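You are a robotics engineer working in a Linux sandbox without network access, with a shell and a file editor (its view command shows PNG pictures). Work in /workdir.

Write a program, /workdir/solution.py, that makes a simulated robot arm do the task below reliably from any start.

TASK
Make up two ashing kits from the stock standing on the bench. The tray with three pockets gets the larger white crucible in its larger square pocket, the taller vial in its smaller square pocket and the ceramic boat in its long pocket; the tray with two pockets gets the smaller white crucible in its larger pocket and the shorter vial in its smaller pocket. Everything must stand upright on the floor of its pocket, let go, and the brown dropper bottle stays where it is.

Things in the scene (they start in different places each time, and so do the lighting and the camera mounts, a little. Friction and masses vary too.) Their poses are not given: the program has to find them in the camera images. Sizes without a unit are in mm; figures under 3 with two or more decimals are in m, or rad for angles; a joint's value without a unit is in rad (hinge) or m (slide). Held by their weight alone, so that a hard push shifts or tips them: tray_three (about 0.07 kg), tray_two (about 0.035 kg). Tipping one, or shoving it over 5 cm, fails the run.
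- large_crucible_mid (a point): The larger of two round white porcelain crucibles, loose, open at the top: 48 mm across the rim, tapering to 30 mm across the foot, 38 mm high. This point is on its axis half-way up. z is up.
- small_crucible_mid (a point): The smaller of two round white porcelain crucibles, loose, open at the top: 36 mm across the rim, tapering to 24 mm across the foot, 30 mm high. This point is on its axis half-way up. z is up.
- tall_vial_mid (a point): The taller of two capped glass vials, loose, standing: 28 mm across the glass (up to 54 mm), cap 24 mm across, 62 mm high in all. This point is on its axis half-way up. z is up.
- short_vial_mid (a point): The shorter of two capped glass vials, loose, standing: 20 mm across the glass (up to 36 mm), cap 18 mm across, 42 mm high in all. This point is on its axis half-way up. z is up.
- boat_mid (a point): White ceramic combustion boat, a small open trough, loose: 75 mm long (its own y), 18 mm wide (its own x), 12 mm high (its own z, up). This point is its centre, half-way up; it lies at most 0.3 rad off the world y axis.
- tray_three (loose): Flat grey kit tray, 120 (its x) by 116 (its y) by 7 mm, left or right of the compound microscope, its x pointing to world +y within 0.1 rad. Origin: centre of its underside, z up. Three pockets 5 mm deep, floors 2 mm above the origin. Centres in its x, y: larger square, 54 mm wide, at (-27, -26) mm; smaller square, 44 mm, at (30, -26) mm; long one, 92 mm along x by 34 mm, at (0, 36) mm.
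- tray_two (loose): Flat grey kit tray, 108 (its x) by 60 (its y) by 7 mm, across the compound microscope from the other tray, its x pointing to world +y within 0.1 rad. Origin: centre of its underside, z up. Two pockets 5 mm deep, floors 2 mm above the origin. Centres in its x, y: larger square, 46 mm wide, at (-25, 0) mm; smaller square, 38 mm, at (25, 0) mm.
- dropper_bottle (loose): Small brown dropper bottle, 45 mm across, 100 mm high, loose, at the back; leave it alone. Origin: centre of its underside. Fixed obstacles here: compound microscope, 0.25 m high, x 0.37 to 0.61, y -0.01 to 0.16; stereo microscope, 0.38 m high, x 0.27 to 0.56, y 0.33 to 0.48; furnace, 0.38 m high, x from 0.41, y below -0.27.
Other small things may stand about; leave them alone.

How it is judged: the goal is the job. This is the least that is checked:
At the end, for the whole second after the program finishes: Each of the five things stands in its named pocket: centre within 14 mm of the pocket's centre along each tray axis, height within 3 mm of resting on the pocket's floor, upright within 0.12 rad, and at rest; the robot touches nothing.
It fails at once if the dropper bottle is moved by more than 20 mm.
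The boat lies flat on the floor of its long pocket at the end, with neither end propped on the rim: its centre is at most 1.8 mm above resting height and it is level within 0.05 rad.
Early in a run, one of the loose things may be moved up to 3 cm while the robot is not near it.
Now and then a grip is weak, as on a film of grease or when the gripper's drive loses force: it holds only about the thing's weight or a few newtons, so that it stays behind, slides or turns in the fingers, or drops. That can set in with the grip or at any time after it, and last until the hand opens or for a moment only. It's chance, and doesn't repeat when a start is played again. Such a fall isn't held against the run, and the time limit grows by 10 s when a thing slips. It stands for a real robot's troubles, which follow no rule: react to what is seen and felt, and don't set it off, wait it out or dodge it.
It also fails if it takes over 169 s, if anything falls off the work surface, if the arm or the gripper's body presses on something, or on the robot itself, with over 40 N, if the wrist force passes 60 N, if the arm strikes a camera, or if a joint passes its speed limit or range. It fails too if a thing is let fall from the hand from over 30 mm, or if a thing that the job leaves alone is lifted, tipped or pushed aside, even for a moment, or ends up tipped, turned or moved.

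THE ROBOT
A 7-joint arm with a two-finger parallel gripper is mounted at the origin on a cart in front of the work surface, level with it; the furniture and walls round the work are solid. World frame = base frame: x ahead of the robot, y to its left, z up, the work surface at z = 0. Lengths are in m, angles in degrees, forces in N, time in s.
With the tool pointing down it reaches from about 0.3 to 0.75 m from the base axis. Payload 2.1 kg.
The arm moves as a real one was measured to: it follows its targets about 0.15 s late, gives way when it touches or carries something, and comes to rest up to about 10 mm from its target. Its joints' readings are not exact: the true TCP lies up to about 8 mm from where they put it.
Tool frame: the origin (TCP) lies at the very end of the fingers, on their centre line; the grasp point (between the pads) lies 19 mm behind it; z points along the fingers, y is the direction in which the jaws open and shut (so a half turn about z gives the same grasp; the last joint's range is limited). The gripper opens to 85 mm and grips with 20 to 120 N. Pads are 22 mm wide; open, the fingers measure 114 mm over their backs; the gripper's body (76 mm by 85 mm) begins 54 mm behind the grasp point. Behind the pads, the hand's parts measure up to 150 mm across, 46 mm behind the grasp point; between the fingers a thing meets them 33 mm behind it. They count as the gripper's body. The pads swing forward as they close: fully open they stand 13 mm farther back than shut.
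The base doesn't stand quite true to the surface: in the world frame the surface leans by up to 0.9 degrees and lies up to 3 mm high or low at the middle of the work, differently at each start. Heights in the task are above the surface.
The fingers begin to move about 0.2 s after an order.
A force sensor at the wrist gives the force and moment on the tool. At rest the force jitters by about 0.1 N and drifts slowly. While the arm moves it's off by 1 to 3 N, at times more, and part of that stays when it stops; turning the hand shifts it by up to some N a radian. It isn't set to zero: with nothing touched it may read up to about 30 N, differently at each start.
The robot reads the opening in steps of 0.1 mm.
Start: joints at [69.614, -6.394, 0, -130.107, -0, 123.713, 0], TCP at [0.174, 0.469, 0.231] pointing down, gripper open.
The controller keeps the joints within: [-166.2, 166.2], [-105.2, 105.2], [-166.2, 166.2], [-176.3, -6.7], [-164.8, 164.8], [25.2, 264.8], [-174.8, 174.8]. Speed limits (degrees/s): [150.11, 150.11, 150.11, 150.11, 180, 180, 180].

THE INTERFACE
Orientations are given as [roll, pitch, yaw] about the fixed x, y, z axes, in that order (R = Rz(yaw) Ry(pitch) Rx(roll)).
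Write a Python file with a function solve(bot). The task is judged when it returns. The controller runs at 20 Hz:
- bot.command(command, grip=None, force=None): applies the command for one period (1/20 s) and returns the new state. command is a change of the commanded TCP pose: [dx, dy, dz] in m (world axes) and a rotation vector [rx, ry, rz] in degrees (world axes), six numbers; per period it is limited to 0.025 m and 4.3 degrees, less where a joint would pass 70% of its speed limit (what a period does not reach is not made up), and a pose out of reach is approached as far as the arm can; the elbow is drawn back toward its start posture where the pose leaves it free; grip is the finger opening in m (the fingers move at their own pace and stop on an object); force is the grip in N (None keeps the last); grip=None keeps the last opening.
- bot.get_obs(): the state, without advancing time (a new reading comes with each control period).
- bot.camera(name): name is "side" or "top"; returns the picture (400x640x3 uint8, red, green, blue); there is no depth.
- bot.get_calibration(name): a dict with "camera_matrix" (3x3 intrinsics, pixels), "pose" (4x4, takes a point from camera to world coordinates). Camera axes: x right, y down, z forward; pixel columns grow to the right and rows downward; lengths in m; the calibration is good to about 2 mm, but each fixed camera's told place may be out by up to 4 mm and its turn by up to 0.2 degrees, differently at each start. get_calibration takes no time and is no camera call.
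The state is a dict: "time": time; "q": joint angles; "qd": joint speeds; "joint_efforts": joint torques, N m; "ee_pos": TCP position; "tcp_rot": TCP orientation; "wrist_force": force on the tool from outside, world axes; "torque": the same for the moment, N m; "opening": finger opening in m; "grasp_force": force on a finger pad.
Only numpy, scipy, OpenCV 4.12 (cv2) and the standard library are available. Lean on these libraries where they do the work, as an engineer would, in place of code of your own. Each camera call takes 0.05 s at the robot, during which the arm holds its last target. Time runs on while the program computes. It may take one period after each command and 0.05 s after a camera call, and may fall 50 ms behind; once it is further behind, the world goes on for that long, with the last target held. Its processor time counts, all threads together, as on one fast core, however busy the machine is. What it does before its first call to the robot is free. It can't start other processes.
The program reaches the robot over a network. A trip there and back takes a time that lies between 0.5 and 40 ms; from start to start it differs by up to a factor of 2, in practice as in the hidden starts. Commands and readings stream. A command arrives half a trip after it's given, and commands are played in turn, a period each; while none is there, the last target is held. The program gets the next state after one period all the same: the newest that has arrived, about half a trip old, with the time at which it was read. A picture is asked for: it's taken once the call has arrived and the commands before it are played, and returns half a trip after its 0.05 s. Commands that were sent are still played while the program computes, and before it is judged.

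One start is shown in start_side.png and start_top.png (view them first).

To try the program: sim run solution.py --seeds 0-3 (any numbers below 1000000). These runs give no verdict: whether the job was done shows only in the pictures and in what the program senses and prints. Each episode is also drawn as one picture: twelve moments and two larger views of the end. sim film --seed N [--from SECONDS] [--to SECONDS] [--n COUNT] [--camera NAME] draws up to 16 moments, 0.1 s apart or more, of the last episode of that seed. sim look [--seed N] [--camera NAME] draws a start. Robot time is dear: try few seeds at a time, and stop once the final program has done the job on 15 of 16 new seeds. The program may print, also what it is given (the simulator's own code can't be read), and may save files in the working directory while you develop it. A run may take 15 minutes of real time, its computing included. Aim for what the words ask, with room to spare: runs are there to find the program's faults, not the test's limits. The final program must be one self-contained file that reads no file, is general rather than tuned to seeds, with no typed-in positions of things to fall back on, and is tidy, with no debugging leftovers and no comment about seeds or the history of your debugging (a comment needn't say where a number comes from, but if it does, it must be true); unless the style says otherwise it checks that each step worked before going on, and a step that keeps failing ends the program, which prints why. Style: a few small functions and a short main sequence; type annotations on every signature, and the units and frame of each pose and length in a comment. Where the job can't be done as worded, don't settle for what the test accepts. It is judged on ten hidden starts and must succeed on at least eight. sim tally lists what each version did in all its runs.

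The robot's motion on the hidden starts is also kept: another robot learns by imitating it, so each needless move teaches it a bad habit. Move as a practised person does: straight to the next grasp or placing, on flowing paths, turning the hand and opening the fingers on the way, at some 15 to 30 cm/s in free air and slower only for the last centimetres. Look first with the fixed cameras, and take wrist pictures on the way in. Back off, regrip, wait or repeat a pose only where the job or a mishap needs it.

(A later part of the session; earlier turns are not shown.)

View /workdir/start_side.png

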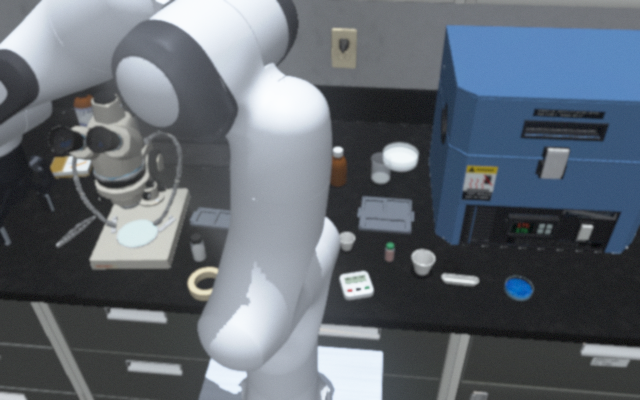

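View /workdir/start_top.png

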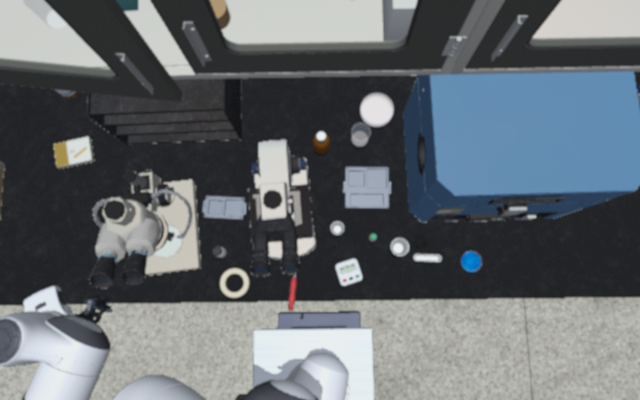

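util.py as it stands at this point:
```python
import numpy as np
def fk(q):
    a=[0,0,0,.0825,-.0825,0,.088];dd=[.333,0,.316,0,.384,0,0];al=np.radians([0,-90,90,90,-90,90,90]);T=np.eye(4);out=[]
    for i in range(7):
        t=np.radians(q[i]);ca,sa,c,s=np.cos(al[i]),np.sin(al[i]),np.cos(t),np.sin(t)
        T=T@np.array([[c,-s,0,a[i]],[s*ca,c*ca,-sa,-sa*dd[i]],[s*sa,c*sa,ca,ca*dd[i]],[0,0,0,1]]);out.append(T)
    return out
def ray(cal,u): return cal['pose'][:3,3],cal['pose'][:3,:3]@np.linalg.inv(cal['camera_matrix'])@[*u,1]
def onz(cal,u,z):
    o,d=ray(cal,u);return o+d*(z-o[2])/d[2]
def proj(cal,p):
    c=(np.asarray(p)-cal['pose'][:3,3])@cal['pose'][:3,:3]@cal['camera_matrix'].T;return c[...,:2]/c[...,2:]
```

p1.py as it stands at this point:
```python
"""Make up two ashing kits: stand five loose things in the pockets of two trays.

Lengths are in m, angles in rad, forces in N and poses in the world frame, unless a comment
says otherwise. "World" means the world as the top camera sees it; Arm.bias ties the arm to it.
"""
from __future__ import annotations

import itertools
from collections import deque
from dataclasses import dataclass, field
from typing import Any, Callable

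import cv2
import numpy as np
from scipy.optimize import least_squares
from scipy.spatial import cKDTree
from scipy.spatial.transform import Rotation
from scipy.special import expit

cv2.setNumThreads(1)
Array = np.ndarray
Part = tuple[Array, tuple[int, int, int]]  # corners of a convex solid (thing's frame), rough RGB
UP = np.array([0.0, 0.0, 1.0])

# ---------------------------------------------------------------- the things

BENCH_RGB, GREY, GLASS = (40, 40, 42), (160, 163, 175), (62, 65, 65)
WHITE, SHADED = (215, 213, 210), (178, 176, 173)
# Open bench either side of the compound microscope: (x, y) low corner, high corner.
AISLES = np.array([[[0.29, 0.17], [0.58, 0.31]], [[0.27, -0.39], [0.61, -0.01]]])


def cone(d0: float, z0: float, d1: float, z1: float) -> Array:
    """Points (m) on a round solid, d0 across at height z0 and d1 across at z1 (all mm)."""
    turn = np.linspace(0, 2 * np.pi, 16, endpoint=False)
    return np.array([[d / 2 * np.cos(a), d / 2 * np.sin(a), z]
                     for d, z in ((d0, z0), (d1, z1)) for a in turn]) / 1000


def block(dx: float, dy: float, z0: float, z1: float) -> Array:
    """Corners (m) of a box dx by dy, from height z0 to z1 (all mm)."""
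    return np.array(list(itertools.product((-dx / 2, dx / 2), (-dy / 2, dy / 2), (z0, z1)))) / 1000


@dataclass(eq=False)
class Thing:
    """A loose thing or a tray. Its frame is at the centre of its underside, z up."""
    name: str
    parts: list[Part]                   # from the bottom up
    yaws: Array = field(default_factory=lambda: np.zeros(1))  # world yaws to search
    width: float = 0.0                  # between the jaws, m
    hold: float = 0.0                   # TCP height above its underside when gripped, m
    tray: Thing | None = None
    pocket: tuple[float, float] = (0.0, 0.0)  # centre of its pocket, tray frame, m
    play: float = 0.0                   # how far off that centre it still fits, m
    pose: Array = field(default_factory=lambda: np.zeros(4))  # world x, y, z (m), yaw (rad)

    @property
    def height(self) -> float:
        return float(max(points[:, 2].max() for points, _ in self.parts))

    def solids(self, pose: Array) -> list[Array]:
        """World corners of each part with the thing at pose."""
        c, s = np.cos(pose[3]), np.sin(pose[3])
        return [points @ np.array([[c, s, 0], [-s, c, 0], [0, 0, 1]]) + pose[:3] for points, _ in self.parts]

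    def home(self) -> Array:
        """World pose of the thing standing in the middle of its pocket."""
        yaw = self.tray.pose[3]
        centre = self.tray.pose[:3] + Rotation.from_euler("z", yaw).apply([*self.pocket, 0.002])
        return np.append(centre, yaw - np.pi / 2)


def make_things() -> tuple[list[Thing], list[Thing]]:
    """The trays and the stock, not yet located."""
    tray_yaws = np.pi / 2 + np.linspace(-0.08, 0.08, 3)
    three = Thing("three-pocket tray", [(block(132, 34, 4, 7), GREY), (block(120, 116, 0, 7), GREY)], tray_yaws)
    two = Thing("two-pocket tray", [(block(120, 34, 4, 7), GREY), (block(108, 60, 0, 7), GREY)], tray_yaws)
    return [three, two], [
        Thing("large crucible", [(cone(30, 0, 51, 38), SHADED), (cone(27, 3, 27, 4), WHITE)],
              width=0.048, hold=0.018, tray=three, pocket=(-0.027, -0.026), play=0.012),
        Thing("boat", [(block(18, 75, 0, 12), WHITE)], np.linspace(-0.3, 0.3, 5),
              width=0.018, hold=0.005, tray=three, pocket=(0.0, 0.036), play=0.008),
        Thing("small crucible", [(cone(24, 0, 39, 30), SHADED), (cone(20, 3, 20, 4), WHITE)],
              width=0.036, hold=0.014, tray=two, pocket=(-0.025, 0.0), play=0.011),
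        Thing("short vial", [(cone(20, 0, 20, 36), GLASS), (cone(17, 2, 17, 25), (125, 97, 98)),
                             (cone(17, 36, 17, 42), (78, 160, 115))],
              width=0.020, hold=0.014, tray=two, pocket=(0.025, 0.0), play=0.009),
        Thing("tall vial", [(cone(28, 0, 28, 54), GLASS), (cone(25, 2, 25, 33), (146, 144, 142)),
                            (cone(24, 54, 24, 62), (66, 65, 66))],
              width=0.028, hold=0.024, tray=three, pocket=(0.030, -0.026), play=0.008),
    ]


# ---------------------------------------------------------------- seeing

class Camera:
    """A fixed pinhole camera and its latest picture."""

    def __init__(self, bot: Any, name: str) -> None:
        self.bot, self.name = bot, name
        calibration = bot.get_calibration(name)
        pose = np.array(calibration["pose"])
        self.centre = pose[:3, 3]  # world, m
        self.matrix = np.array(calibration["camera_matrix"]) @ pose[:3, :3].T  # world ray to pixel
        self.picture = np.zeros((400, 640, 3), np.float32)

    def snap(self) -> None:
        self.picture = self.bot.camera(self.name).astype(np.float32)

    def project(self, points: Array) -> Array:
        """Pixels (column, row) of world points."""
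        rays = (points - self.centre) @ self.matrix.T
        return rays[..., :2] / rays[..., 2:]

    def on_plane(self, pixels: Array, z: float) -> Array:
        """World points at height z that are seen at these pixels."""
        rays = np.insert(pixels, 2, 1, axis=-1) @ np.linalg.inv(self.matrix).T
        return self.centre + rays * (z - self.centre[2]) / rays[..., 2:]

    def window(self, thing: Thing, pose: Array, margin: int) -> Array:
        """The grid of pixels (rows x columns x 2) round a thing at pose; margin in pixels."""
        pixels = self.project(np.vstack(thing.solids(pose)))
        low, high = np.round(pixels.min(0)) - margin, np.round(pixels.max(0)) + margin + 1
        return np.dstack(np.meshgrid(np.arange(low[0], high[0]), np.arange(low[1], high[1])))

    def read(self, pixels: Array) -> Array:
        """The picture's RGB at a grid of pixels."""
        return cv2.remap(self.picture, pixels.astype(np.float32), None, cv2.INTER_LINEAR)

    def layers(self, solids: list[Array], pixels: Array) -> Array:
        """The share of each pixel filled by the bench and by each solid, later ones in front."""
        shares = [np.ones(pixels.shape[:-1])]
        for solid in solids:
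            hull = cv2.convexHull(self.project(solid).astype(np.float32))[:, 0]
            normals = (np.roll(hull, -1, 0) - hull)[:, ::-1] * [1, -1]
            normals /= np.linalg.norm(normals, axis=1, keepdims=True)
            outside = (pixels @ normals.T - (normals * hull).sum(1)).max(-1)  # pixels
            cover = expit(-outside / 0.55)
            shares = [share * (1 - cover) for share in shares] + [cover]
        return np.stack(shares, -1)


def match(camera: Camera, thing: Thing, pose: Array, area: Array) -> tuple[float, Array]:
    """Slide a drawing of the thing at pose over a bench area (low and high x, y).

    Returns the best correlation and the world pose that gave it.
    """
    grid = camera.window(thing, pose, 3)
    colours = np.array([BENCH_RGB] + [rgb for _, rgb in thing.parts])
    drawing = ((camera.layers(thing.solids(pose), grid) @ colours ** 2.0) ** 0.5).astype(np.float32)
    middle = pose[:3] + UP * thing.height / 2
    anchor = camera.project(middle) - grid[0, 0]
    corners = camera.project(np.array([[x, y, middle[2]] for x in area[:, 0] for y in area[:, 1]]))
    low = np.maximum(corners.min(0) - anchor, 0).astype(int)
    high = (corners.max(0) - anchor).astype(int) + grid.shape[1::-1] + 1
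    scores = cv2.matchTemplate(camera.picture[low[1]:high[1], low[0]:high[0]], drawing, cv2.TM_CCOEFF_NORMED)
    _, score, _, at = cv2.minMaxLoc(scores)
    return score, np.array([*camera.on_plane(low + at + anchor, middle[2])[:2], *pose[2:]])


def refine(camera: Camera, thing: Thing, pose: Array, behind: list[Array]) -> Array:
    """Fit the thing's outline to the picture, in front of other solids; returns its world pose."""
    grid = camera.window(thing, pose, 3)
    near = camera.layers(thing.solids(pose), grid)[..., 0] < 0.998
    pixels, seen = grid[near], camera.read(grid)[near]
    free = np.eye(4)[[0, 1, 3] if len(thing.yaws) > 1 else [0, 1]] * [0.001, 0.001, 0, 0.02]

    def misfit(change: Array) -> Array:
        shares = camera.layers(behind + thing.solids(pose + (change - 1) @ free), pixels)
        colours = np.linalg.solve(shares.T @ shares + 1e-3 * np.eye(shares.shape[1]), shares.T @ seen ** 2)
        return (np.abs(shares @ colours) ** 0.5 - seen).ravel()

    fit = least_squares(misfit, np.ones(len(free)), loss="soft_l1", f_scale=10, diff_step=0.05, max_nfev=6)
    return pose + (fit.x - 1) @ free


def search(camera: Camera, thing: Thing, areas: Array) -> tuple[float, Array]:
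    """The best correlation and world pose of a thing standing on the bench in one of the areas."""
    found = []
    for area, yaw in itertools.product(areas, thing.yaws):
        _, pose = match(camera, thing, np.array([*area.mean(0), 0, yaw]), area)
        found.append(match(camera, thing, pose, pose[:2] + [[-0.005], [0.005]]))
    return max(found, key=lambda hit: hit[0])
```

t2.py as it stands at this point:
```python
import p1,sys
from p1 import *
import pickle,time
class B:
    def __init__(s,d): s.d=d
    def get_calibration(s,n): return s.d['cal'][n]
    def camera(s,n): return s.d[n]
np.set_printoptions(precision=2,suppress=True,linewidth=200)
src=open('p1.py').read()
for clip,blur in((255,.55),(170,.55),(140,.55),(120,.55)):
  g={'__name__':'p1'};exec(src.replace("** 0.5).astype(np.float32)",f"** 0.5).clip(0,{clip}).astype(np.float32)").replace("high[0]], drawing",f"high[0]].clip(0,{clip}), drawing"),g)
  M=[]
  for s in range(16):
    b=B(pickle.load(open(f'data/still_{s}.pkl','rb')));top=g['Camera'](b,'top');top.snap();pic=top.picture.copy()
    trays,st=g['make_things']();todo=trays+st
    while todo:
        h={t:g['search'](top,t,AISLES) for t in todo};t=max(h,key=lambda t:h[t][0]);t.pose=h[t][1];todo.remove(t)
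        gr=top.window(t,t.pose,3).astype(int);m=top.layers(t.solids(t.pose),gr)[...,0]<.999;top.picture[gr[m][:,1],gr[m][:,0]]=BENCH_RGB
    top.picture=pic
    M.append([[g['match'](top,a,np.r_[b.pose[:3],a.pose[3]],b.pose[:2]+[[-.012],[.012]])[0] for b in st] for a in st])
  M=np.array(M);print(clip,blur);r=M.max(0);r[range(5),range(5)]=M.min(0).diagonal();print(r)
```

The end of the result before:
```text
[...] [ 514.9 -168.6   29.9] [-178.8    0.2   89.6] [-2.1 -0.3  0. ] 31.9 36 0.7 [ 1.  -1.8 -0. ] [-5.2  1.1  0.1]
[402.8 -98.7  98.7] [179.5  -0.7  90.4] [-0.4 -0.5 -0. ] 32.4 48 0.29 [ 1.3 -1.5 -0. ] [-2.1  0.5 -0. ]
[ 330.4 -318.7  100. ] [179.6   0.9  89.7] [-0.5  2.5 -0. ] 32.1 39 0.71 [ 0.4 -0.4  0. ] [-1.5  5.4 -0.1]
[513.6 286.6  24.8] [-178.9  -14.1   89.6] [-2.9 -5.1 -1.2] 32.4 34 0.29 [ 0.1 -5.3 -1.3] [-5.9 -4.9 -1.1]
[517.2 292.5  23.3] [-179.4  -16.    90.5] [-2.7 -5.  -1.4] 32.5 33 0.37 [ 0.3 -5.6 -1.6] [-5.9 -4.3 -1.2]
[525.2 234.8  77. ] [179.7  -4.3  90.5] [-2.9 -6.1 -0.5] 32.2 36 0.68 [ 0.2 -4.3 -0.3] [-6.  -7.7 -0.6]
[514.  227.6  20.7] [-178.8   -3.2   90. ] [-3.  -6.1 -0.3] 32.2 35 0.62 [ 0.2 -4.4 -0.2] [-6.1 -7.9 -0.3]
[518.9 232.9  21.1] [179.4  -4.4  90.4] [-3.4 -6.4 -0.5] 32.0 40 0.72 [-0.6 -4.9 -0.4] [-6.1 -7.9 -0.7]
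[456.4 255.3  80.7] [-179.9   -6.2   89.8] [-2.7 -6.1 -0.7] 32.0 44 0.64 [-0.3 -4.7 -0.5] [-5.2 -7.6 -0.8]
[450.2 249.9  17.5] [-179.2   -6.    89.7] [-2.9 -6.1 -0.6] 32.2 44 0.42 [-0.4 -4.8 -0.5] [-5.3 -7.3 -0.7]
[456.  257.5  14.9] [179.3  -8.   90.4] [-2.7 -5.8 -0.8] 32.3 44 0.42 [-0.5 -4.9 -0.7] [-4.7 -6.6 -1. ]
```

```bash
cd /workdir; python3 - <<'E'
s=open('p1.py').read()
s=s.replace("** 0.5).astype(np.float32)","** 0.5).astype(np.float32)")
s=s.replace("    scores = cv2.matchTemplate(camera.picture[low[1]:high[1], low[0]:high[0]], drawing, cv2.TM_CCOEFF_NORMED)",
"    patch = camera.picture[low[1]:high[1], low[0]:high[0]]\n    scores = cv2.matchTemplate(np.minimum(patch, 140), np.minimum(drawing, 140), cv2.TM_CCOEFF_NORMED)")
open('p1.py','w').write(s)
E
cat > p2.py <<'E'


def erase(camera: Camera, thing: Thing) -> None:
    """Paint bench over a thing in the camera's picture."""
    grid = camera.window(thing, thing.pose, 3)
    columns, rows = grid[camera.layers(thing.solids(thing.pose), grid)[..., 0] < 0.995].astype(int).T
    camera.picture[rows, columns] = BENCH_RGB


def wrist_offset(camera: Camera, tcp: Array, tool: Array) -> Array | None:
    """Where the camera sees the wrist's round cap, less where the joints put it (world, m).

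    tcp and tool are the TCP's position and rotation matrix by the joint readings.
    """
    turn = np.linspace(0, 2 * np.pi, 48, endpoint=False)
    spokes = np.column_stack([np.cos(turn), np.sin(turn)])
    centre = np.zeros(2)  # tool x, y, m
    for reach in (0.016, 0.004):
        points = centre + spokes[:, None] * (CAP_RADIUS + np.arange(-reach, reach, 0.0005))[:, None]
        light = camera.read(camera.project(tcp - CAP_BEHIND * tool[:, 2] + points @ tool[:, :2].T)).min(-1)
        rise = np.gradient(cv2.GaussianBlur(light ** 2, (9, 1), 2), axis=1)
        edge = points[np.arange(len(turn)), rise.argmax(1)][rise.max(1) > 600]
        if len(edge) < 20:
            return None
        fit = least_squares(lambda c: np.linalg.norm(edge - c, axis=1) - CAP_RADIUS, centre,
                            loss="cauchy", f_scale=0.001, max_nfev=12)
        centre = fit.x
    return tool[:, :2] @ centre * [1, 1, 0] if np.median(np.abs(fit.fun)) < 0.0012 else None


class Scene:
    """What the cameras know of the bench."""

    def __init__(self, bot: Any) -> None:
        self.top, self.side = Camera(bot, "top"), Camera(bot, "side")
        self.trays, self.stock = make_things()
        self.waiting = list(self.stock)  # still standing on the bench
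        self.top.snap()
        self.side.snap()
        self.find(self.trays + self.stock)
        self.clutter = self.bright_spots()
        shifts = [self.sighting(self.side, thing) for thing in self.stock]
        shifts = [shift[:2] for shift in shifts if shift is not None]
        self.side_shift = np.median(shifts, axis=0) if shifts else None  # side less top camera, m

    def find(self, things: list[Thing]) -> None:
        """Locate things anywhere on the bench, the surest first, erasing each from the top picture."""
        hits = {thing: search(self.top, thing, AISLES) for thing in things}
        while hits:
            thing = max(hits, key=lambda other: hits[other][0])
            score, pose = hits.pop(thing)
            if score < 0.8:
                raise Failure(f"cannot see the {thing.name}")
            thing.pose = refine(self.top, thing, pose, [])
            erase(self.top, thing)
            hits.update({other: search(self.top, other, AISLES) for other, (_, at) in hits.items()
                         if np.linalg.norm(at[:2] - pose[:2]) < 0.05})

    def bright_spots(self) -> Array:
        """World points on whatever else lies on the bench, taken to be 15 mm high."""
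        grid = np.dstack(np.meshgrid(np.arange(0.24, 0.62, 0.004), np.arange(-0.45, 0.36, 0.004), [0.015]))
        light = self.top.read(self.top.project(grid)).max(-1)
        return grid[light > 130]

    def sighting(self, camera: Camera, thing: Thing) -> Array | None:
        """How far from its known pose the camera sees the thing (x, y, z, yaw); None if hidden."""
        area = thing.pose[:2] + [[-0.045], [0.045]]
        score, pose = match(camera, thing, thing.pose, area)
        return refine(camera, thing, pose, []) - thing.pose if score > 0.9 else None

    def follow(self, things: list[Thing]) -> None:
        """Update things that have been moved, from the latest pictures."""
        for thing in things:
            shift, least = self.sighting(self.top, thing), 0.002
            if shift is None and self.side_shift is not None:
                shift, least = self.sighting(self.side, thing), 0.008
                if shift is not None:
                    shift[:2] -= self.side_shift
            if shift is not None and np.linalg.norm(shift[:2]) > least:
                print('moved', thing.name, shift, least, self.top.bot.get_obs()['time'])  #DBG
                thing.pose = thing.pose + shift


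# ---------------------------------------------------------------- planning
# A hand pose is [x, y, z, yaw, lean]: the TCP in the world frame (m), the hand's turn about the
# vertical (0: jaws along world x) and its lean about the jaw axis (positive: wrist toward -y).

# Fixed obstacles as boxes, low and high world corner, m. The microscopes' parts were measured in
# the camera pictures; the stereo microscope has a margin on the side that the forearm passes.
OBSTACLES = np.array([
    [[0.345, -0.01, 0.0], [0.61, 0.16, 0.175]],    # compound microscope: foot and stage
    [[0.39, 0.035, 0.0], [0.61, 0.115, 0.315]],    # its body
    [[0.28, 0.015, 0.30], [0.36, 0.115, 0.365]],   # its eyepieces
    [[0.27, 0.32, 0.0], [0.56, 0.48, 0.38]],       # stereo microscope
    [[0.41, -0.80, 0.0], [0.90, -0.27, 0.38]],     # furnace
])
DIVIDE_Y = 0.075    # world y of the compound microscope, which parts the two aisles
GATES = {True: [0.41, 0.21, 0.375], False: [0.41, -0.07, 0.375]}  # TCP, to cross it; key: on its left
CARRY_Z = 0.115     # TCP height that takes a held thing over the others


def tool_rotation(yaw: Array, lean: Array) -> Rotation:
    """The tool's orientation in the world for a hand yaw and lean."""
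    return (Rotation.from_euler("xz", np.stack([lean, yaw], -1))
            * Rotation.from_euler("xz", [np.pi, np.pi / 2]))


def unit(vectors: Array) -> Array:
    return vectors / np.linalg.norm(vectors, axis=-1, keepdims=True)


def arm_balls(hands: Array, opening: float) -> tuple[Array, Array]:
    """Balls that cover forearm, wrist and gripper: world centres (hand poses x balls x 3), radii."""
    tcp = hands[:, :3]
    across, jaw, down = tool_rotation(hands[:, 3], hands[:, 4]).as_matrix().transpose(2, 0, 1)
    knee = wrist = tcp - 0.280 * down
    for _ in range(2):
        forearm = 0.53 * unit(wrist * [1, 1, 0]) - 0.85 * UP
        left = unit(np.cross(forearm, down))
        wrist = knee - 0.088 * np.cross(down, left)
    balls = [(wrist + 0.08 * left, 0.052), (wrist + 0.085 * left - 0.08 * forearm, 0.038), (wrist, 0.056),
             (knee - 0.04 * down, 0.044), (knee + 0.03 * down, 0.046), (knee + 0.08 * down, 0.045),
             (knee + 0.08 * down + 0.04 * (across + jaw), 0.033), (tcp - 0.11 * down, 0.042)]
    for side in (-jaw, jaw):
        balls += [(tcp - 0.07 * down + (0.04 + opening / 6) * side, 0.02),
                  (tcp - 0.035 * down + (0.006 + opening / 2) * side, 0.013),
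                  (tcp - 0.01 * down + opening / 2 * side, 0.012)]
    return np.stack([centre for centre, _ in balls], 1), np.array([radius for _, radius in balls])


def clearance(hands: Array, opening: float, others: cKDTree) -> Array:
    """For each hand pose and ball, the gap (m) to the fixed obstacles and to the other things."""
    centres, radii = arm_balls(hands, opening)
    beyond = np.maximum(OBSTACLES[:, 0] - centres[..., None, :], centres[..., None, :] - OBSTACLES[:, 1])
    fixed = (np.linalg.norm(beyond.clip(0), axis=-1) + beyond.max(-1).clip(None, 0)).min(-1)
    return np.minimum(fixed, others.query(centres, distance_upper_bound=0.08)[0]) - radii


def plan_grip(scene: Scene, thing: Thing) -> tuple[Array, Array]:
    """Hand poses for picking and placing with the most room, turned and leaning no more than needed.

    The lean is the same at both ends, so that the thing stays upright.
    """
    others = [solid for other in scene.stock if other is not thing for solid in other.solids(other.pose)]
    tree = cKDTree(np.vstack([scene.clutter, *others]))
    leans = np.radians(np.arange(-8, 21, 2))
    turns = np.zeros(1) if len(thing.yaws) > 1 else np.radians(np.arange(-45, 46, 9))
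    ends, costs = [], []
    for pose, opening in ((thing.pose, thing.width + PICK_GAP), (thing.home(), thing.width + RELEASE_GAP)):
        yaw = pose[3] if len(thing.yaws) > 1 else 0.0
        hands = np.array([[*pose[:3] + UP * thing.hold, yaw + turn, lean] for lean in leans for turn in turns])
        crowding = np.exp(-clearance(hands, opening, tree) / 0.008).sum(1)
        cost = crowding + 0.6 * (hands[:, 3] - yaw) ** 2 + 2.0 * hands[:, 4] ** 2
        ends.append(hands.reshape(len(leans), -1, 5))
        costs.append(cost.reshape(len(leans), -1))
    best = (costs[0].min(1) + costs[1].min(1)).argmin()
    return ends[0][best, costs[0][best].argmin()], ends[1][best, costs[1][best].argmin()]


def route(start: Array, goal: Array) -> Array:
    """World TCP way-points from start to the carrying height over goal."""
    points = [[*start[:2], max(start[2], CARRY_Z)]]
    start_left, goal_left = bool(start[1] > DIVIDE_Y), bool(goal[1] > DIVIDE_Y)
    if start[1] > OBSTACLES[3, 0, 1]:  # in front of the stereo microscope: round its corner first
        points += [[0.19, 0.25, 0.21]] if goal_left else [[0.19, 0.25, 0.40], GATES[False]]
    elif start_left != goal_left:
        points += [GATES[start_left], GATES[goal_left]]
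    return np.array(points + [[*goal[:2], CARRY_Z]])


def plan_order(start: Array, things: list[Thing]) -> list[Thing]:
    """The order with the least empty travel; the low boat goes in before the tall vial beside it."""
    def length(origin: Array, thing: Thing) -> float:
        return float(np.linalg.norm(np.diff(route(origin, thing.pose), axis=0), axis=1).sum())

    legs = {(a, b): length(a.home() if a else start, b) for a in [None, *things] for b in things}

    def cost(order: tuple[Thing, ...]) -> float:
        names = [thing.name for thing in order if thing.name in ("boat", "tall vial")]
        return sum(legs[leg] for leg in zip((None, *order), order)) + 10 * (names == ["tall vial", "boat"])

    return list(min(itertools.permutations(things), key=cost))
E
cat > consts.py <<'E'
E
python3 - <<'E'
s=open('p1.py').read()
s=s.replace('''UP = np.array([0.0, 0.0, 1.0])
''','''UP = np.array([0.0, 0.0, 1.0])
CAP_BEHIND, CAP_RADIUS = 0.353, 0.032   # the dark cap on the wrist: distance behind the TCP, radius
PICK_GAP, RELEASE_GAP = 0.024, 0.012    # finger opening beyond a thing's width


class Failure(Exception):
    """The job cannot go on."""

''')
open('p1.py','w').write(s)
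E
cat p1.py p2.py > p12.py
cat > t6.py <<'E'
from p12 import *
import pickle,time
class B:
    def __init__(s,d): s.d=d
    def get_calibration(s,n): return s.d['cal'][n]
    def camera(s,n): return s.d[n]
np.set_printoptions(precision=0,suppress=True,linewidth=200)
N='bulge fore wrist cap l6 l7 prot body kn f2 f1 kn f2 f1'.split()
def cl(h,op,tree):
    c=clearance(np.atleast_2d(h),op,tree);i=np.unravel_index(c.argmin(),c.shape);return '%3.0f %-5s'%(c.min()*1000,N[i[1]])
def path(a,b):
    P=route(a,b);s=np.r_[0,np.cumsum(np.linalg.norm(np.diff(P,axis=0),axis=1))];s/=s[-1];W=np.c_[P,a[3:]+s[:,None]*(b[3:]-a[3:])];W=np.vstack([a,W,b])
    o=np.vstack([np.linspace(p,q,int(np.linalg.norm((p-q)[:3])/.014)+1,endpoint=False) for p,q in zip(W,W[1:])]);k=np.hanning(13)[1:-1];k/=k.sum()
    return np.array([np.convolve(c,k,'valid') for c in o.T]).T
for s in range(16):
    b=B(pickle.load(open(f'data/still_{s}.pkl','rb')));t0=time.process_time();sc=Scene(b);t1=time.process_time()
    h=np.array([.174,.469,.231,-.356,0]);order=plan_order(h,sc.stock);t2=time.process_time();print(s,round(t1-t0,2),round(t2-t1,3),sc.side_shift*1000)
    for t in order:
        t0=time.process_time();a,p=plan_grip(sc,t);dt=time.process_time()-t0
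        tree=cKDTree(np.vstack([sc.clutter]+[so for o in sc.stock if o is not t for so in o.solids(o.pose)]))
        print(f'  {t.name:15}',a[:2]*1000,p[:2]*1000,'yaw %3.0f %3.0f lean %3.0f'%tuple(np.degrees([a[3],p[3],a[4]])),'| to',cl(path(h,a),t.width+.024,tree),'pick',cl(a,t.width+.024,tree),'carry',cl(path(a,p),t.width,tree),'place',cl(p,t.width+.012,tree),round(dt,3))
        t.pose=t.home();h=p
E
OMP_NUM_THREADS=1 python3 t6.py
```

```text
0 0.72 0.006 [-8.  3.]
  large crucible  [ 360. -237.] [ 564. -191.] yaw   9   0 lean  -8 | to  14 f1    pick  29 body  carry  16 body  place  49 bulge 0.021
  short vial      [ 344. -309.] [508. 285.] yaw -45   9 lean  20 | to -62 l6    pick  26 prot  carry  -6 bulge place  -7 bulge 0.022
  boat            [357. 261.] [ 505. -158.] yaw   6  -6 lean   8 | to  -7 bulge pick   9 bulge carry   9 bulge place   8 f2    0.006
  tall vial       [422. -71.] [ 570. -134.] yaw   9 -27 lean  16 | to  25 cap   pick  10 fore  carry  19 cap   place  13 f1    0.021
  small crucible  [ 404. -169.] [510. 235.] yaw   0  -9 lean   6 | to  15 cap   pick  24 cap   carry   8 bulge place   8 bulge 0.021
1 0.61 0.004 [ 4. -8.]
  small crucible  [ 325. -306.] [ 532. -171.] yaw  18   0 lean  -2 | to   9 kn    pick  18 kn    carry -22 l7    place  45 bulge 0.018
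  boat            [ 396. -165.] [448. 250.] yaw -11   5 lean   8 | to  25 cap   pick  21 cap   carry   3 bulge place   3 bulge 0.005
  short vial      [357. 255.] [ 533. -121.] yaw -18   0 lean   6 | to   3 bulge pick  17 wrist carry  15 wrist place  20 f1    0.02
  large crucible  [419. -70.] [512. 229.] yaw  18  45 lean  14 | to  17 bulge pick  -4 fore  carry   2 kn    place   1 kn    0.02
  tall vial       [ 367. -238.] [507. 285.] yaw -45   9 lean  20 | to  -6 prot  pick   3 prot  carry  -5 prot  place  -8 bulge 0.017
2 0.68 0.004 [1. 5.]
  boat            [ 407. -166.] [ 498. -156.] yaw -13  -5 lean   4 | to  14 f1    pick  28 fore  carry  36 bulge place  44 fore  0.006
  short vial      [ 371. -239.] [503. 282.] yaw -45   9 lean  20 | to -27 prot  pick  -0 prot  carry  -8 prot  place  -4 bulge 0.019
  large crucible  [366. 250.] [ 558. -188.] yaw -27  -9 lean   2 | to  -5 bulge pick  12 bulge carry  12 bulge place  19 f1    0.023
  tall vial       [ 341. -311.] [ 562. -132.] yaw  45   0 lean  -2 | to -44 l6    pick  17 kn    carry -27 body  place  11 bulge 0.018
  small crucible  [429. -69.] [499. 232.] yaw  18 -45 lean  16 | to  25 f1    pick   6 fore  carry  -8 wrist place   2 wrist 0.015
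3 0.63 0.006 [-2.  2.]
  large crucible  [ 328. -319.] [504. 219.] yaw  18   0 lean  -2 | to   0 kn    pick  13 kn    carry   5 kn    place   8 bulge 0.021
  short vial      [431. -82.] [ 529. -139.] yaw   9 -36 lean  16 | to   8 bulge pick  15 fore  carry  18 cap   place  15 cap   0.022
  small crucible  [ 402. -165.] [ 525. -189.] yaw  -9   0 lean   2 | to  16 cap   pick  21 fore  carry  27 l6    place  26 cap   0.012
  boat            [ 367. -240.] [442. 245.] yaw -16   1 lean   2 | to -11 l6    pick  -5 kn    carry  -3 kn    place  -1 bulge 0.004
  tall vial       [355. 245.] [504. 276.] yaw -45   9 lean  20 | to  -7 wrist pick   9 cap   carry  -4 wrist place   2 bulge 0.013
4 0.68 0.004 [ 6. -1.]
  large crucible  [ 331. -308.] [ 563. -186.] yaw  27   0 lean  -6 | to  11 kn    pick  16 kn    carry -27 body  place  49 bulge 0.02
  small crucible  [ 403. -169.] [492. 223.] yaw  -9   0 lean   2 | to  31 bulge pick  24 fore  carry  12 bulge place  11 wrist 0.021
  boat            [352. 253.] [ 504. -154.] yaw  -5  -5 lean   6 | to  12 bulge pick  17 wrist carry  14 wrist place   9 f2    0.006
  tall vial       [ 365. -231.] [ 568. -129.] yaw  18   0 lean  -2 | to  13 l6    pick  21 l7    carry  17 body  place   9 bulge 0.018
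  short vial      [428. -71.] [495. 273.] yaw   9   0 lean  18 | to  22 f1    pick  16 fore  carry  -0 bulge place  -1 bulge 0.021
5 0.66 0.005 [ 0. -1.]
  small crucible  [ 371. -233.] [ 537. -178.] yaw   0   0 lean  -8 | to  14 f1    pick  21 f1    carry  20 body  place  37 bulge 0.021
  boat            [ 399. -162.] [441. 249.] yaw  13  -3 lean   8 | to  25 cap   pick  20 cap   carry   5 bulge place   5 bulge 0.006
  large crucible  [361. 245.] [502. 219.] yaw -27  -9 lean   0 | to   5 bulge pick  12 bulge carry   7 bulge place  10 bulge 0.022
  short vial      [ 341. -311.] [ 542. -128.] yaw  45   0 lean   0 | to  10 l7    pick  16 kn    carry -29 l6    place  13 bulge 0.019
  tall vial       [419. -70.] [505. 276.] yaw   9   9 lean  20 | to  25 bulge pick  26 fore  carry   6 bulge place   1 bulge 0.02
6 0.61 0.003 [7. 3.]
  boat            [421. -81.] [ 502. -160.] yaw -12  -1 lean  14 | to   6 bulge pick  -3 fore  carry  -7 cap   place -12 cap   0.004
  large crucible  [ 398. -162.] [ 564. -189.] yaw   0  -9 lean   2 | to -11 cap   pick  18 fore  carry  25 bulge place  20 f1    0.02
  small crucible  [ 331. -325.] [511. 227.] yaw  27  -9 lean   2 | to -55 l6    pick  13 kn    carry   3 kn    place   7 bulge 0.02
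  tall vial       [357. 243.] [ 565. -132.] yaw -18   0 lean   2 | to   7 bulge pick  17 wrist carry  16 wrist place  22 f1    0.02
  short vial      [ 375. -237.] [512. 277.] yaw -45   9 lean  20 | to -31 l6    pick  -4 prot  carry -11 prot  place  -1 bulge 0.019
7 0.63 0.005 [-3.  2.]
  boat            [ 401. -157.] [ 509. -158.] yaw  16   2 lean   6 | to  15 f1    pick  29 fore  carry  37 bulge place  35 cap   0.006
  large crucible  [ 365. -242.] [ 572. -183.] yaw  18  -9 lean  -8 | to  15 body  pick  23 body  carry  12 body  place  21 f1    0.02
  short vial      [ 342. -316.] [504. 269.] yaw -45   9 lean  18 | to -60 l6    pick  23 prot  carry   1 kn    place   2 bulge 0.021
  tall vial       [352. 249.] [ 571. -126.] yaw -18   0 lean   4 | to   2 bulge pick  16 wrist carry  15 wrist place  22 f1    0.022
  small crucible  [429. -72.] [504. 219.] yaw  18  45 lean  14 | to  21 bulge pick  -2 fore  carry  -6 kn    place  -7 kn    0.022
8 0.72 0.007 [ 3. -5.]
  small crucible  [ 334. -320.] [505. 222.] yaw  36  -9 lean   0 | to   7 kn    pick  16 kn    carry   8 bulge place   8 bulge 0.017
  boat            [350. 249.] [ 495. -153.] yaw   4   3 lean   6 | to   8 bulge pick  12 f1    carry  11 wrist place  25 kn    0.007
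  large crucible  [ 401. -164.] [ 558. -177.] yaw   0  -9 lean   2 | to  29 bulge pick  20 fore  carry  27 bulge place  21 f1    0.02
  tall vial       [ 359. -236.] [ 555. -120.] yaw  18   0 lean   0 | to  -0 l6    pick  16 l6    carry  10 l6    place   6 bulge 0.02
  short vial      [418. -78.] [506. 272.] yaw   9   0 lean  18 | to  22 f1    pick  18 fore  carry  -0 bulge place  -1 bulge 0.021
9 0.73 0.005 [-9.  5.]
  boat            [ 409. -167.] [470. 258.] yaw  15   3 lean  10 | to  12 cap   pick   6 cap   carry  -2 bulge place  -2 bulge 0.008
  short vial      [368. 254.] [ 546. -134.] yaw -18   0 lean   6 | to  -2 bulge pick  16 bulge carry  15 wrist place  38 bulge 0.024
  small crucible  [435. -66.] [ 550. -184.] yaw  18  45 lean  14 | to  21 bulge pick  -4 fore  carry  -7 cap   place -13 cap   0.024
  large crucible  [ 376. -231.] [533. 234.] yaw   9 -18 lean   0 | to -12 cap   pick   6 l6    carry  -3 bulge place  -4 bulge 0.023
  tall vial       [ 340. -314.] [531. 291.] yaw -36   9 lean  20 | to  -5 kn    pick  23 prot  carry  -7 bulge place -14 bulge 0.025
10 0.65 0.005 [-0.  3.]
  large crucible  [ 343. -308.] [ 569. -189.] yaw  36   0 lean  -8 | to   9 kn    pick  10 kn    carry -28 body  place  48 bulge 0.021
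  short vial      [ 404. -169.] [493. 270.] yaw -45   9 lean  18 | to   6 l6    pick  22 body  carry   3 bulge place   2 bulge 0.022
  boat            [354. 251.] [ 509. -158.] yaw  -6  -4 lean   4 | to   1 bulge pick  15 prot  carry  15 prot  place  10 f2    0.006
  tall vial       [ 369. -233.] [ 573. -132.] yaw  18  -9 lean  -4 | to  16 body  pick  20 body  carry  17 body  place   8 bulge 0.018
  small crucible  [432. -77.] [496. 220.] yaw  18  45 lean  12 | to  14 bulge pick  -8 fore  carry  -3 kn    place  -4 kn    0.023
11 0.64 0.005 [9. 3.]
  short vial      [ 356. -245.] [476. 282.] yaw -45   9 lean  20 | to   2 prot  pick  15 prot  carry  -2 bulge place  -3 bulge 0.021
  boat            [351. 244.] [ 486. -155.] yaw  12  -5 lean   6 | to  -3 bulge pick  11 wrist carry   8 wrist place  24 kn    0.006
  large crucible  [ 394. -161.] [ 545. -187.] yaw   0  -9 lean   2 | to  25 bulge pick  17 fore  carry  24 bulge place  19 f1    0.021
  tall vial       [ 332. -316.] [ 550. -131.] yaw  27   0 lean   0 | to -46 l6    pick  15 kn    carry -30 l6    place  15 bulge 0.019
  small crucible  [414. -75.] [472. 232.] yaw   9 -45 lean  16 | to  20 bulge pick   7 fore  carry -11 wrist place   2 wrist 0.023
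12 0.68 0.005 [1. 1.]
  small crucible  [ 406. -166.] [ 529. -174.] yaw  -9   0 lean   2 | to  14 f1    pick  22 fore  carry  29 bulge place  41 cap   0.019
  boat            [ 361. -239.] [453. 249.] yaw  -3  -4 lean   4 | to -13 l6    pick   4 kn    carry  -2 bulge place  -2 bulge 0.006
  short vial      [362. 254.] [ 533. -124.] yaw -18   0 lean   6 | to  -2 bulge pick  16 wrist carry  14 wrist place  19 f1    0.022
  large crucible  [432. -65.] [513. 218.] yaw  18  45 lean  14 | to  23 bulge pick  -3 fore  carry  -8 kn    place  -9 kn    0.023
  tall vial       [ 340. -320.] [516. 275.] yaw -36   9 lean  20 | to -11 kn    pick  23 prot  carry  -3 kn    place   2 bulge 0.02
13 0.7 0.005 [-3. -0.]
  large crucible  [ 345. -323.] [ 563. -189.] yaw  45   0 lean  -8 | to  10 kn    pick  15 kn    carry -37 body  place  48 bulge 0.022
  boat            [ 407. -169.] [ 502. -160.] yaw -13  -2 lean   2 | to  31 bulge pick  24 fore  carry  31 bulge place  11 f2    0.006
  tall vial       [425. -79.] [ 565. -132.] yaw  18   0 lean  14 | to  27 bulge pick   7 fore  carry  24 bulge place  17 cap   0.02
  short vial      [ 360. -245.] [511. 274.] yaw -45  18 lean  20 | to -42 l6    pick  11 prot  carry  -1 prot  place   1 bulge 0.021
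  small crucible  [365. 252.] [512. 224.] yaw -18   0 lean   4 | to   1 bulge pick  15 bulge carry  10 bulge place   8 wrist 0.026
14 0.7 0.006 [ 1. -3.]
  small crucible  [ 368. -237.] [ 542. -180.] yaw   9   0 lean  -8 | to  14 f1    pick  24 body  carry  18 body  place  39 bulge 0.022
  large crucible  [ 335. -307.] [523. 231.] yaw  36  -9 lean   2 | to -32 l7    pick  11 kn    carry   4 bulge place   3 bulge 0.022
  boat            [430. -69.] [459. 253.] yaw -12   4 lean  16 | to   3 bulge pick  -4 fore  carry   6 bulge place   0 l7    0.007
  short vial      [344. 248.] [ 540. -130.] yaw -27   0 lean   4 | to   8 wrist pick  17 wrist carry  15 wrist place  20 f1    0.022
  tall vial       [ 400. -153.] [519. 288.] yaw -36   9 lean  20 | to  14 l6    pick  31 l6    carry  -4 bulge place -10 bulge 0.022
15 0.68 0.005 [-8. -2.]
  boat            [ 394. -162.] [ 502. -146.] yaw  -9  -5 lean   6 | to  14 f1    pick  32 fore  carry  34 cap   place  46 cap   0.007
  tall vial       [430. -74.] [ 566. -122.] yaw   9  18 lean  16 | to  33 bulge pick  14 fore  carry  26 cap   place  20 cap   0.02
  large crucible  [ 371. -244.] [ 561. -179.] yaw  18  -9 lean  -8 | to  11 body  pick  18 body  carry  10 body  place  19 f1    0.02
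  small crucible  [ 341. -307.] [494. 221.] yaw  45  -9 lean  -2 | to -31 body  pick  15 kn    carry   7 bulge place   6 bulge 0.021
  short vial      [358. 250.] [495. 271.] yaw -45   0 lean  18 | to  -7 wrist pick  18 l7    carry  -2 wrist place   1 bulge 0.023
```

```bash
cd /workdir; cat > t7.py <<'E'
from p12 import *
from util import fk
import pickle
np.set_printoptions(precision=0,suppress=True,linewidth=200)
d=pickle.load(open('data/explore2.pkl','rb'))
for s,o in d['log'][70::8]:
    F=fk(o['q']);c,r=arm_balls(np.array([[*o['ee_pos'],0,np.radians(s[4])]]),.04)
    print(s[:3]*1000,round(s[4],1),'true',(F[4]@[0,.08,0,1])[:3]*1000,'model',c[0,0]*1000,F[4][:3,1]*100,np.array(o['q']),round(o['joint_efforts'][0],1))
d=pickle.load(open('data/explore.pkl','rb'))
for s,y,o in d['log'][88:110:3]:
    F=fk(o['q']);c,r=arm_balls(np.array([[*o['ee_pos'],0,0]]),.04)
    print(s[:3]*1000,'true',(F[4]@[0,.08,0,1])[:3]*1000,'model',c[0,0]*1000,F[4][:3,1]*100,round(o['joint_efforts'][0],1))
E
python3 t7.py
```

```text
[520. 290.  80.] 15.0 true [428. 295. 366.] model [429. 288. 366.] [-2. 97. 23.] [  41.   20.  -15. -123.   31.  145.  -88.] -0.4
[520. 290.  53.] 15.0 true [430. 294. 363.] model [426. 291. 362.] [-2. 97. 25.] [  38.   21.  -12. -123.   31.  145.  -88.] -0.8
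[520. 290.  25.] 15.0 true [430. 296. 323.] model [422. 287. 320.] [ 1. 97. 24.] [  34.   25.   -7. -123.   32.  149.  -90.] -0.8
[520. 290.  25.] 15.8 true [433. 296. 319.] model [426. 289. 317.] [ 1. 97. 25.] [  31.   26.   -4. -123.   32.  150.  -90.] -1.1
[520. 290.  25.] 17.8 true [437. 290. 320.] model [435. 284. 319.] [ 3. 96. 27.] [  27.   26.   -1. -123.   32.  151.  -92.] -0.6
[520. 290.  25.] 19.8 true [441. 283. 321.] model [441. 279. 320.] [ 8. 95. 31.] [  23.   26.    2. -123.   34.  151.  -94.] -0.8
[520. 290.  25.] 21.8 true [445. 276. 322.] model [447. 274. 322.] [13. 93. 34.] [  20.   26.    5. -123.   36.  152.  -97.] -0.8
[520. 290.  25.] 23.8 true [450. 269. 323.] model [454. 267. 323.] [18. 91. 37.] [  16.   26.    8. -124.   38.  152. -100.] -0.8
[520. 290.  25.] 25.8 true [455. 262. 324.] model [460. 261. 324.] [23. 89. 39.] [  13.   26.   11. -124.   41.  152. -103.] -0.8
[520. 290.  25.] 23.3 true [459. 258. 324.] model [452. 269. 323.] [26. 87. 41.] [  11.   26.   13. -124.   42.  152. -105.] 1.5
[520. 290.  25.] 16.4 true [442. 277. 320.] model [428. 293. 316.] [10. 93. 35.] [  15.   26.   10. -123.   34.  153.  -96.] 1.0
[520. 290.  25.] 15.0 true [430. 289. 315.] model [426. 295. 314.] [-4. 96. 28.] [  20.   26.    7. -123.   27.  153.  -88.] 0.5
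[520. 290.  25.] 13.2 true [427. 289. 314.] model [423. 297. 312.] [-7. 96. 26.] [  20.   26.    6. -123.   25.  153.  -86.] 1.5
[520. 290.  25.] 11.2 true [421. 294. 312.] model [419. 301. 311.] [-13.  96.  23.] [  22.   26.    5. -122.   21.  153.  -83.] 1.3
[520. 290.  25.] 9.2 true [419. 296. 312.] model [419. 303. 311.] [-19.  96.  19.] [  23.   26.    4. -122.   18.  153.  -79.] 3.5
[520. 290.  25.] 11.9 true [420. 296. 313.] model [426. 297. 315.] [-22.  96.  17.] [  24.   26.    3. -121.   16.  152.  -78.] 0.6
[520. 288.  27.] 14.6 true [426. 287. 313.] model [428. 289. 314.] [-13.  96.  23.] [  19.   26.    7. -122.   20.  152.  -82.] 0.6
[520. 258.  55.] 8.5 true [427. 281. 323.] model [423. 295. 320.] [-15.  96.  22.] [  19.   25.    7. -123.   19.  152.  -82.] 1.3
[520. 230.  80.] 3.1 true [419. 266. 354.] model [418. 275. 353.] [-28.  96.  10.] [  22.   20.    2. -123.    9.  146.  -74.] 1.1
[520. 230.  78.] 3.0 true [415. 262. 359.] model [415. 267. 358.] [-31.  95.   7.] [  22.   18.    1. -124.    6.  144.  -72.] 1.1
[520. 230.  45.] 3.0 true [412. 261. 349.] model [406. 263. 346.] [-31.  95.   7.] [  22.   19.    1. -125.    6.  144.  -72.] 0.7
[520. 230.  20.] 3.0 true [411. 261. 311.] model [404. 260. 307.] [-30.  95.   6.] [  22.   24.    1. -125.    6.  148.  -72.] 1.0
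[520. 230.  20.] 3.8 true [412. 261. 306.] model [407. 259. 304.] [-30.  95.   6.] [  22.   24.    1. -125.    6.  149.  -72.] 0.2
[520. 230.  20.] 5.8 true [414. 259. 306.] model [413. 255. 306.] [-30.  95.   6.] [  22.   24.    1. -125.    6.  149.  -72.] -0.9
[520. 230.  20.] 7.8 true [417. 254. 307.] model [417. 252. 307.] [-25.  96.  10.] [  19.   24.    3. -125.    8.  150.  -75.] -0.8
[520. 230.  20.] 9.8 true [420. 250. 308.] model [422. 248. 308.] [-20.  97.  13.] [  17.   24.    5. -126.   11.  151.  -78.] -0.8
[520. 230.  20.] 11.8 true [424. 245. 309.] model [427. 245. 310.] [-14.  98.  17.] [  14.   24.    7. -126.   14.  152.  -81.] -0.9
[520. 230.  20.] 13.8 true [428. 240. 311.] model [432. 241. 312.] [-9. 98. 20.] [  12.   24.    9. -127.   17.  152.  -85.] -0.8
[520. 230.  20.] 15.8 true [433. 235. 313.] model [437. 236. 314.] [-3. 97. 24.] [  10.   24.   11. -127.   20.  153.  -88.] -0.9
[520. 230.  20.] 13.6 true [435. 233. 315.] model [431. 243. 313.] [ 1. 97. 26.] [   8.   24.   12. -127.   22.  153.  -90.] 1.2
[520. 230.  20.] 6.4 true [422. 247. 309.] model [412. 260. 305.] [-13.  97.  19.] [  13.   24.    9. -127.   15.  153.  -83.] 1.1
[520. 230.  20.] 3.0 true [408. 260. 304.] model [409. 266. 303.] [-29.  95.   8.] [  20.   24.    3. -126.    7.  152.  -74.] 0.3
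[520. 230.  20.] 2.0 true [408. 260. 303.] model [408. 266. 302.] [-31.  95.   7.] [  21.   24.    2. -125.    6.  152.  -72.] 1.7
[520. 230.  20.] 0.0 true [405. 265. 303.] model [405. 270. 302.] [-36.  93.   4.] [  23.   24.    1. -125.    3.  150.  -70.] 1.2
[520. 230.  20.] -2.0 true [403. 269. 302.] model [403. 273. 301.] [-40.  92.   0.] [  24.   25.   -0. -124.    1.  149.  -67.] 1.2
[520. 230.  20.] -4.0 true [402. 273. 300.] model [401. 277. 299.] [-44.  90.  -3.] [  26.   25.   -1. -123.   -2.  148.  -64.] 1.3
[520. 230.  20.] -6.0 true [400. 278. 299.] model [400. 281. 298.] [-48.  88.  -5.] [  28.   25.   -2. -122.   -4.  146.  -62.] 1.3
[520. 230.  20.] -1.6 true [401. 279. 298.] model [404. 271. 300.] [-49.  87.  -7.] [  28.   26.   -3. -122.   -5.  146.  -61.] -2.0
[519. 230.  21.] 3.1 true [413. 264. 299.] model [413. 258. 299.] [-37.  93.   1.] [  23.   26.   -0. -123.    1.  148.  -68.] 0.5
[465. 251.  71.] 6.4 true [392. 271. 322.] model [392. 269. 322.] [-35.  93.   7.] [  22.   21.    3. -127.    5.  149.  -69.] 0.1
[455. 255.  80.] 7.0 true [346. 269. 364.] model [349. 271. 365.] [-35.  93.  10.] [  22.   11.    5. -136.    9.  149.  -70.] -0.6
[455. 255.  54.] 7.0 true [345. 268. 358.] model [343. 268. 357.] [-34.  94.  10.] [  22.   11.    5. -136.    9.  149.  -70.] -0.3
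[455. 255.  19.] 7.0 true [345. 268. 316.] model [341. 266. 315.] [-32.  94.  10.] [  22.   17.    5. -136.   10.  154.  -71.] 0.4
[455. 255.  17.] 7.2 true [346. 269. 303.] model [344. 266. 302.] [-31.  94.  10.] [  22.   19.    5. -136.   10.  156.  -71.] 0.5
[455. 255.  17.] 9.2 true [350. 269. 305.] model [348. 264. 305.] [-27.  95.  12.] [  22.   19.    6. -136.   12.  157.  -74.] -1.0
[455. 255.  17.] 11.2 true [354. 266. 307.] model [353. 261. 306.] [-20.  97.  16.] [  19.   19.    8. -136.   16.  157.  -78.] -0.8
[455. 255.  17.] 13.2 true [359. 263. 309.] model [357. 258. 308.] [-13.  97.  20.] [  16.   19.   11. -137.   20.  158.  -82.] -0.8
[455. 255.  17.] 15.2 true [365. 259. 310.] model [362. 255. 309.] [-6. 97. 23.] [  13.   19.   13. -137.   24.  159.  -86.] -0.8
[455. 255.  17.] 17.2 true [371. 256. 312.] model [368. 251. 311.] [ 2. 96. 27.] [  10.   19.   16. -138.   28.  159.  -91.] -0.8
[455. 255.  17.] 19.2 true [377. 251. 314.] model [374. 246. 313.] [10. 95. 30.] [   8.   19.   18. -138.   32.  159.  -95.] -0.8
[455. 255.  17.] 19.0 true [384. 247. 315.] model [374. 247. 313.] [16. 93. 33.] [   5.   19.   20. -138.   36.  159.  -99.] 0.2
[455. 255.  17.] 12.2 true [372. 257. 311.] model [352. 264. 305.] [ 4. 96. 28.] [   9.   19.   17. -137.   29.  160.  -93.] 1.6
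[455. 255.  17.] 7.1 true [351. 271. 301.] model [347. 274. 299.] [-21.  96.  16.] [  19.   19.    9. -136.   16.  160.  -79.] 0.5
[455. 255.  17.] 6.5 true [347. 271. 299.] model [348. 273. 299.] [-26.  96.  13.] [  22.   19.    6. -136.   13.  159.  -75.] 1.5
[455. 255.  17.] 4.5 true [344. 274. 298.] model [344. 277. 298.] [-32.  94.  10.] [  24.   19.    5. -136.   11.  158.  -72.] 1.2
[455. 255.  17.] 2.5 true [341. 276. 298.] model [341. 280. 297.] [-37.  92.   7.] [  26.   19.    3. -135.    7.  157.  -69.] 1.2
[455. 255.  17.] 0.5 true [339. 278. 298.] model [340. 281. 297.] [-42.  90.   4.] [  28.   19.    1. -134.    4.  156.  -65.] 2.5
[455. 255.  17.] -1.1 true [339. 277. 298.] model [340. 280. 297.] [-47.  88.   1.] [  29.   19.   -0. -134.    1.  154.  -62.] 4.5
[455. 255.  17.] 5.1 true [340. 277. 298.] model [344. 270. 300.] [-45.  89.   1.] [  29.   19.   -0. -134.    2.  154.  -63.] -1.6
[480. 245.  55.] true [366. 283. 355.] model [362. 274. 354.] [-41.  91.  -1.] -1.1
[480. 245.  40.] true [366. 282. 343.] model [360. 272. 341.] [-41.  91.  -1.] 0.1
[480. 245.  31.] true [368. 280. 326.] model [362. 269. 325.] [-40.  91.  -1.] 1.7
[480. 245.  30.] true [368. 278. 315.] model [363. 267. 314.] [-40.  92.  -2.] 2.3
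[480. 245.  30.] true [368. 278. 314.] model [363. 268. 313.] [-40.  92.  -1.] 2.0
[480. 245.  30.] true [368. 278. 313.] model [363. 268. 312.] [-40.  92.  -1.] 1.9
[480. 245.  31.] true [368. 278. 313.] model [363. 269. 312.] [-40.  92.  -1.] 1.8
[477. 245.  41.] true [368. 278. 313.] model [363. 269. 312.] [-40.  92.  -1.] 1.9
```

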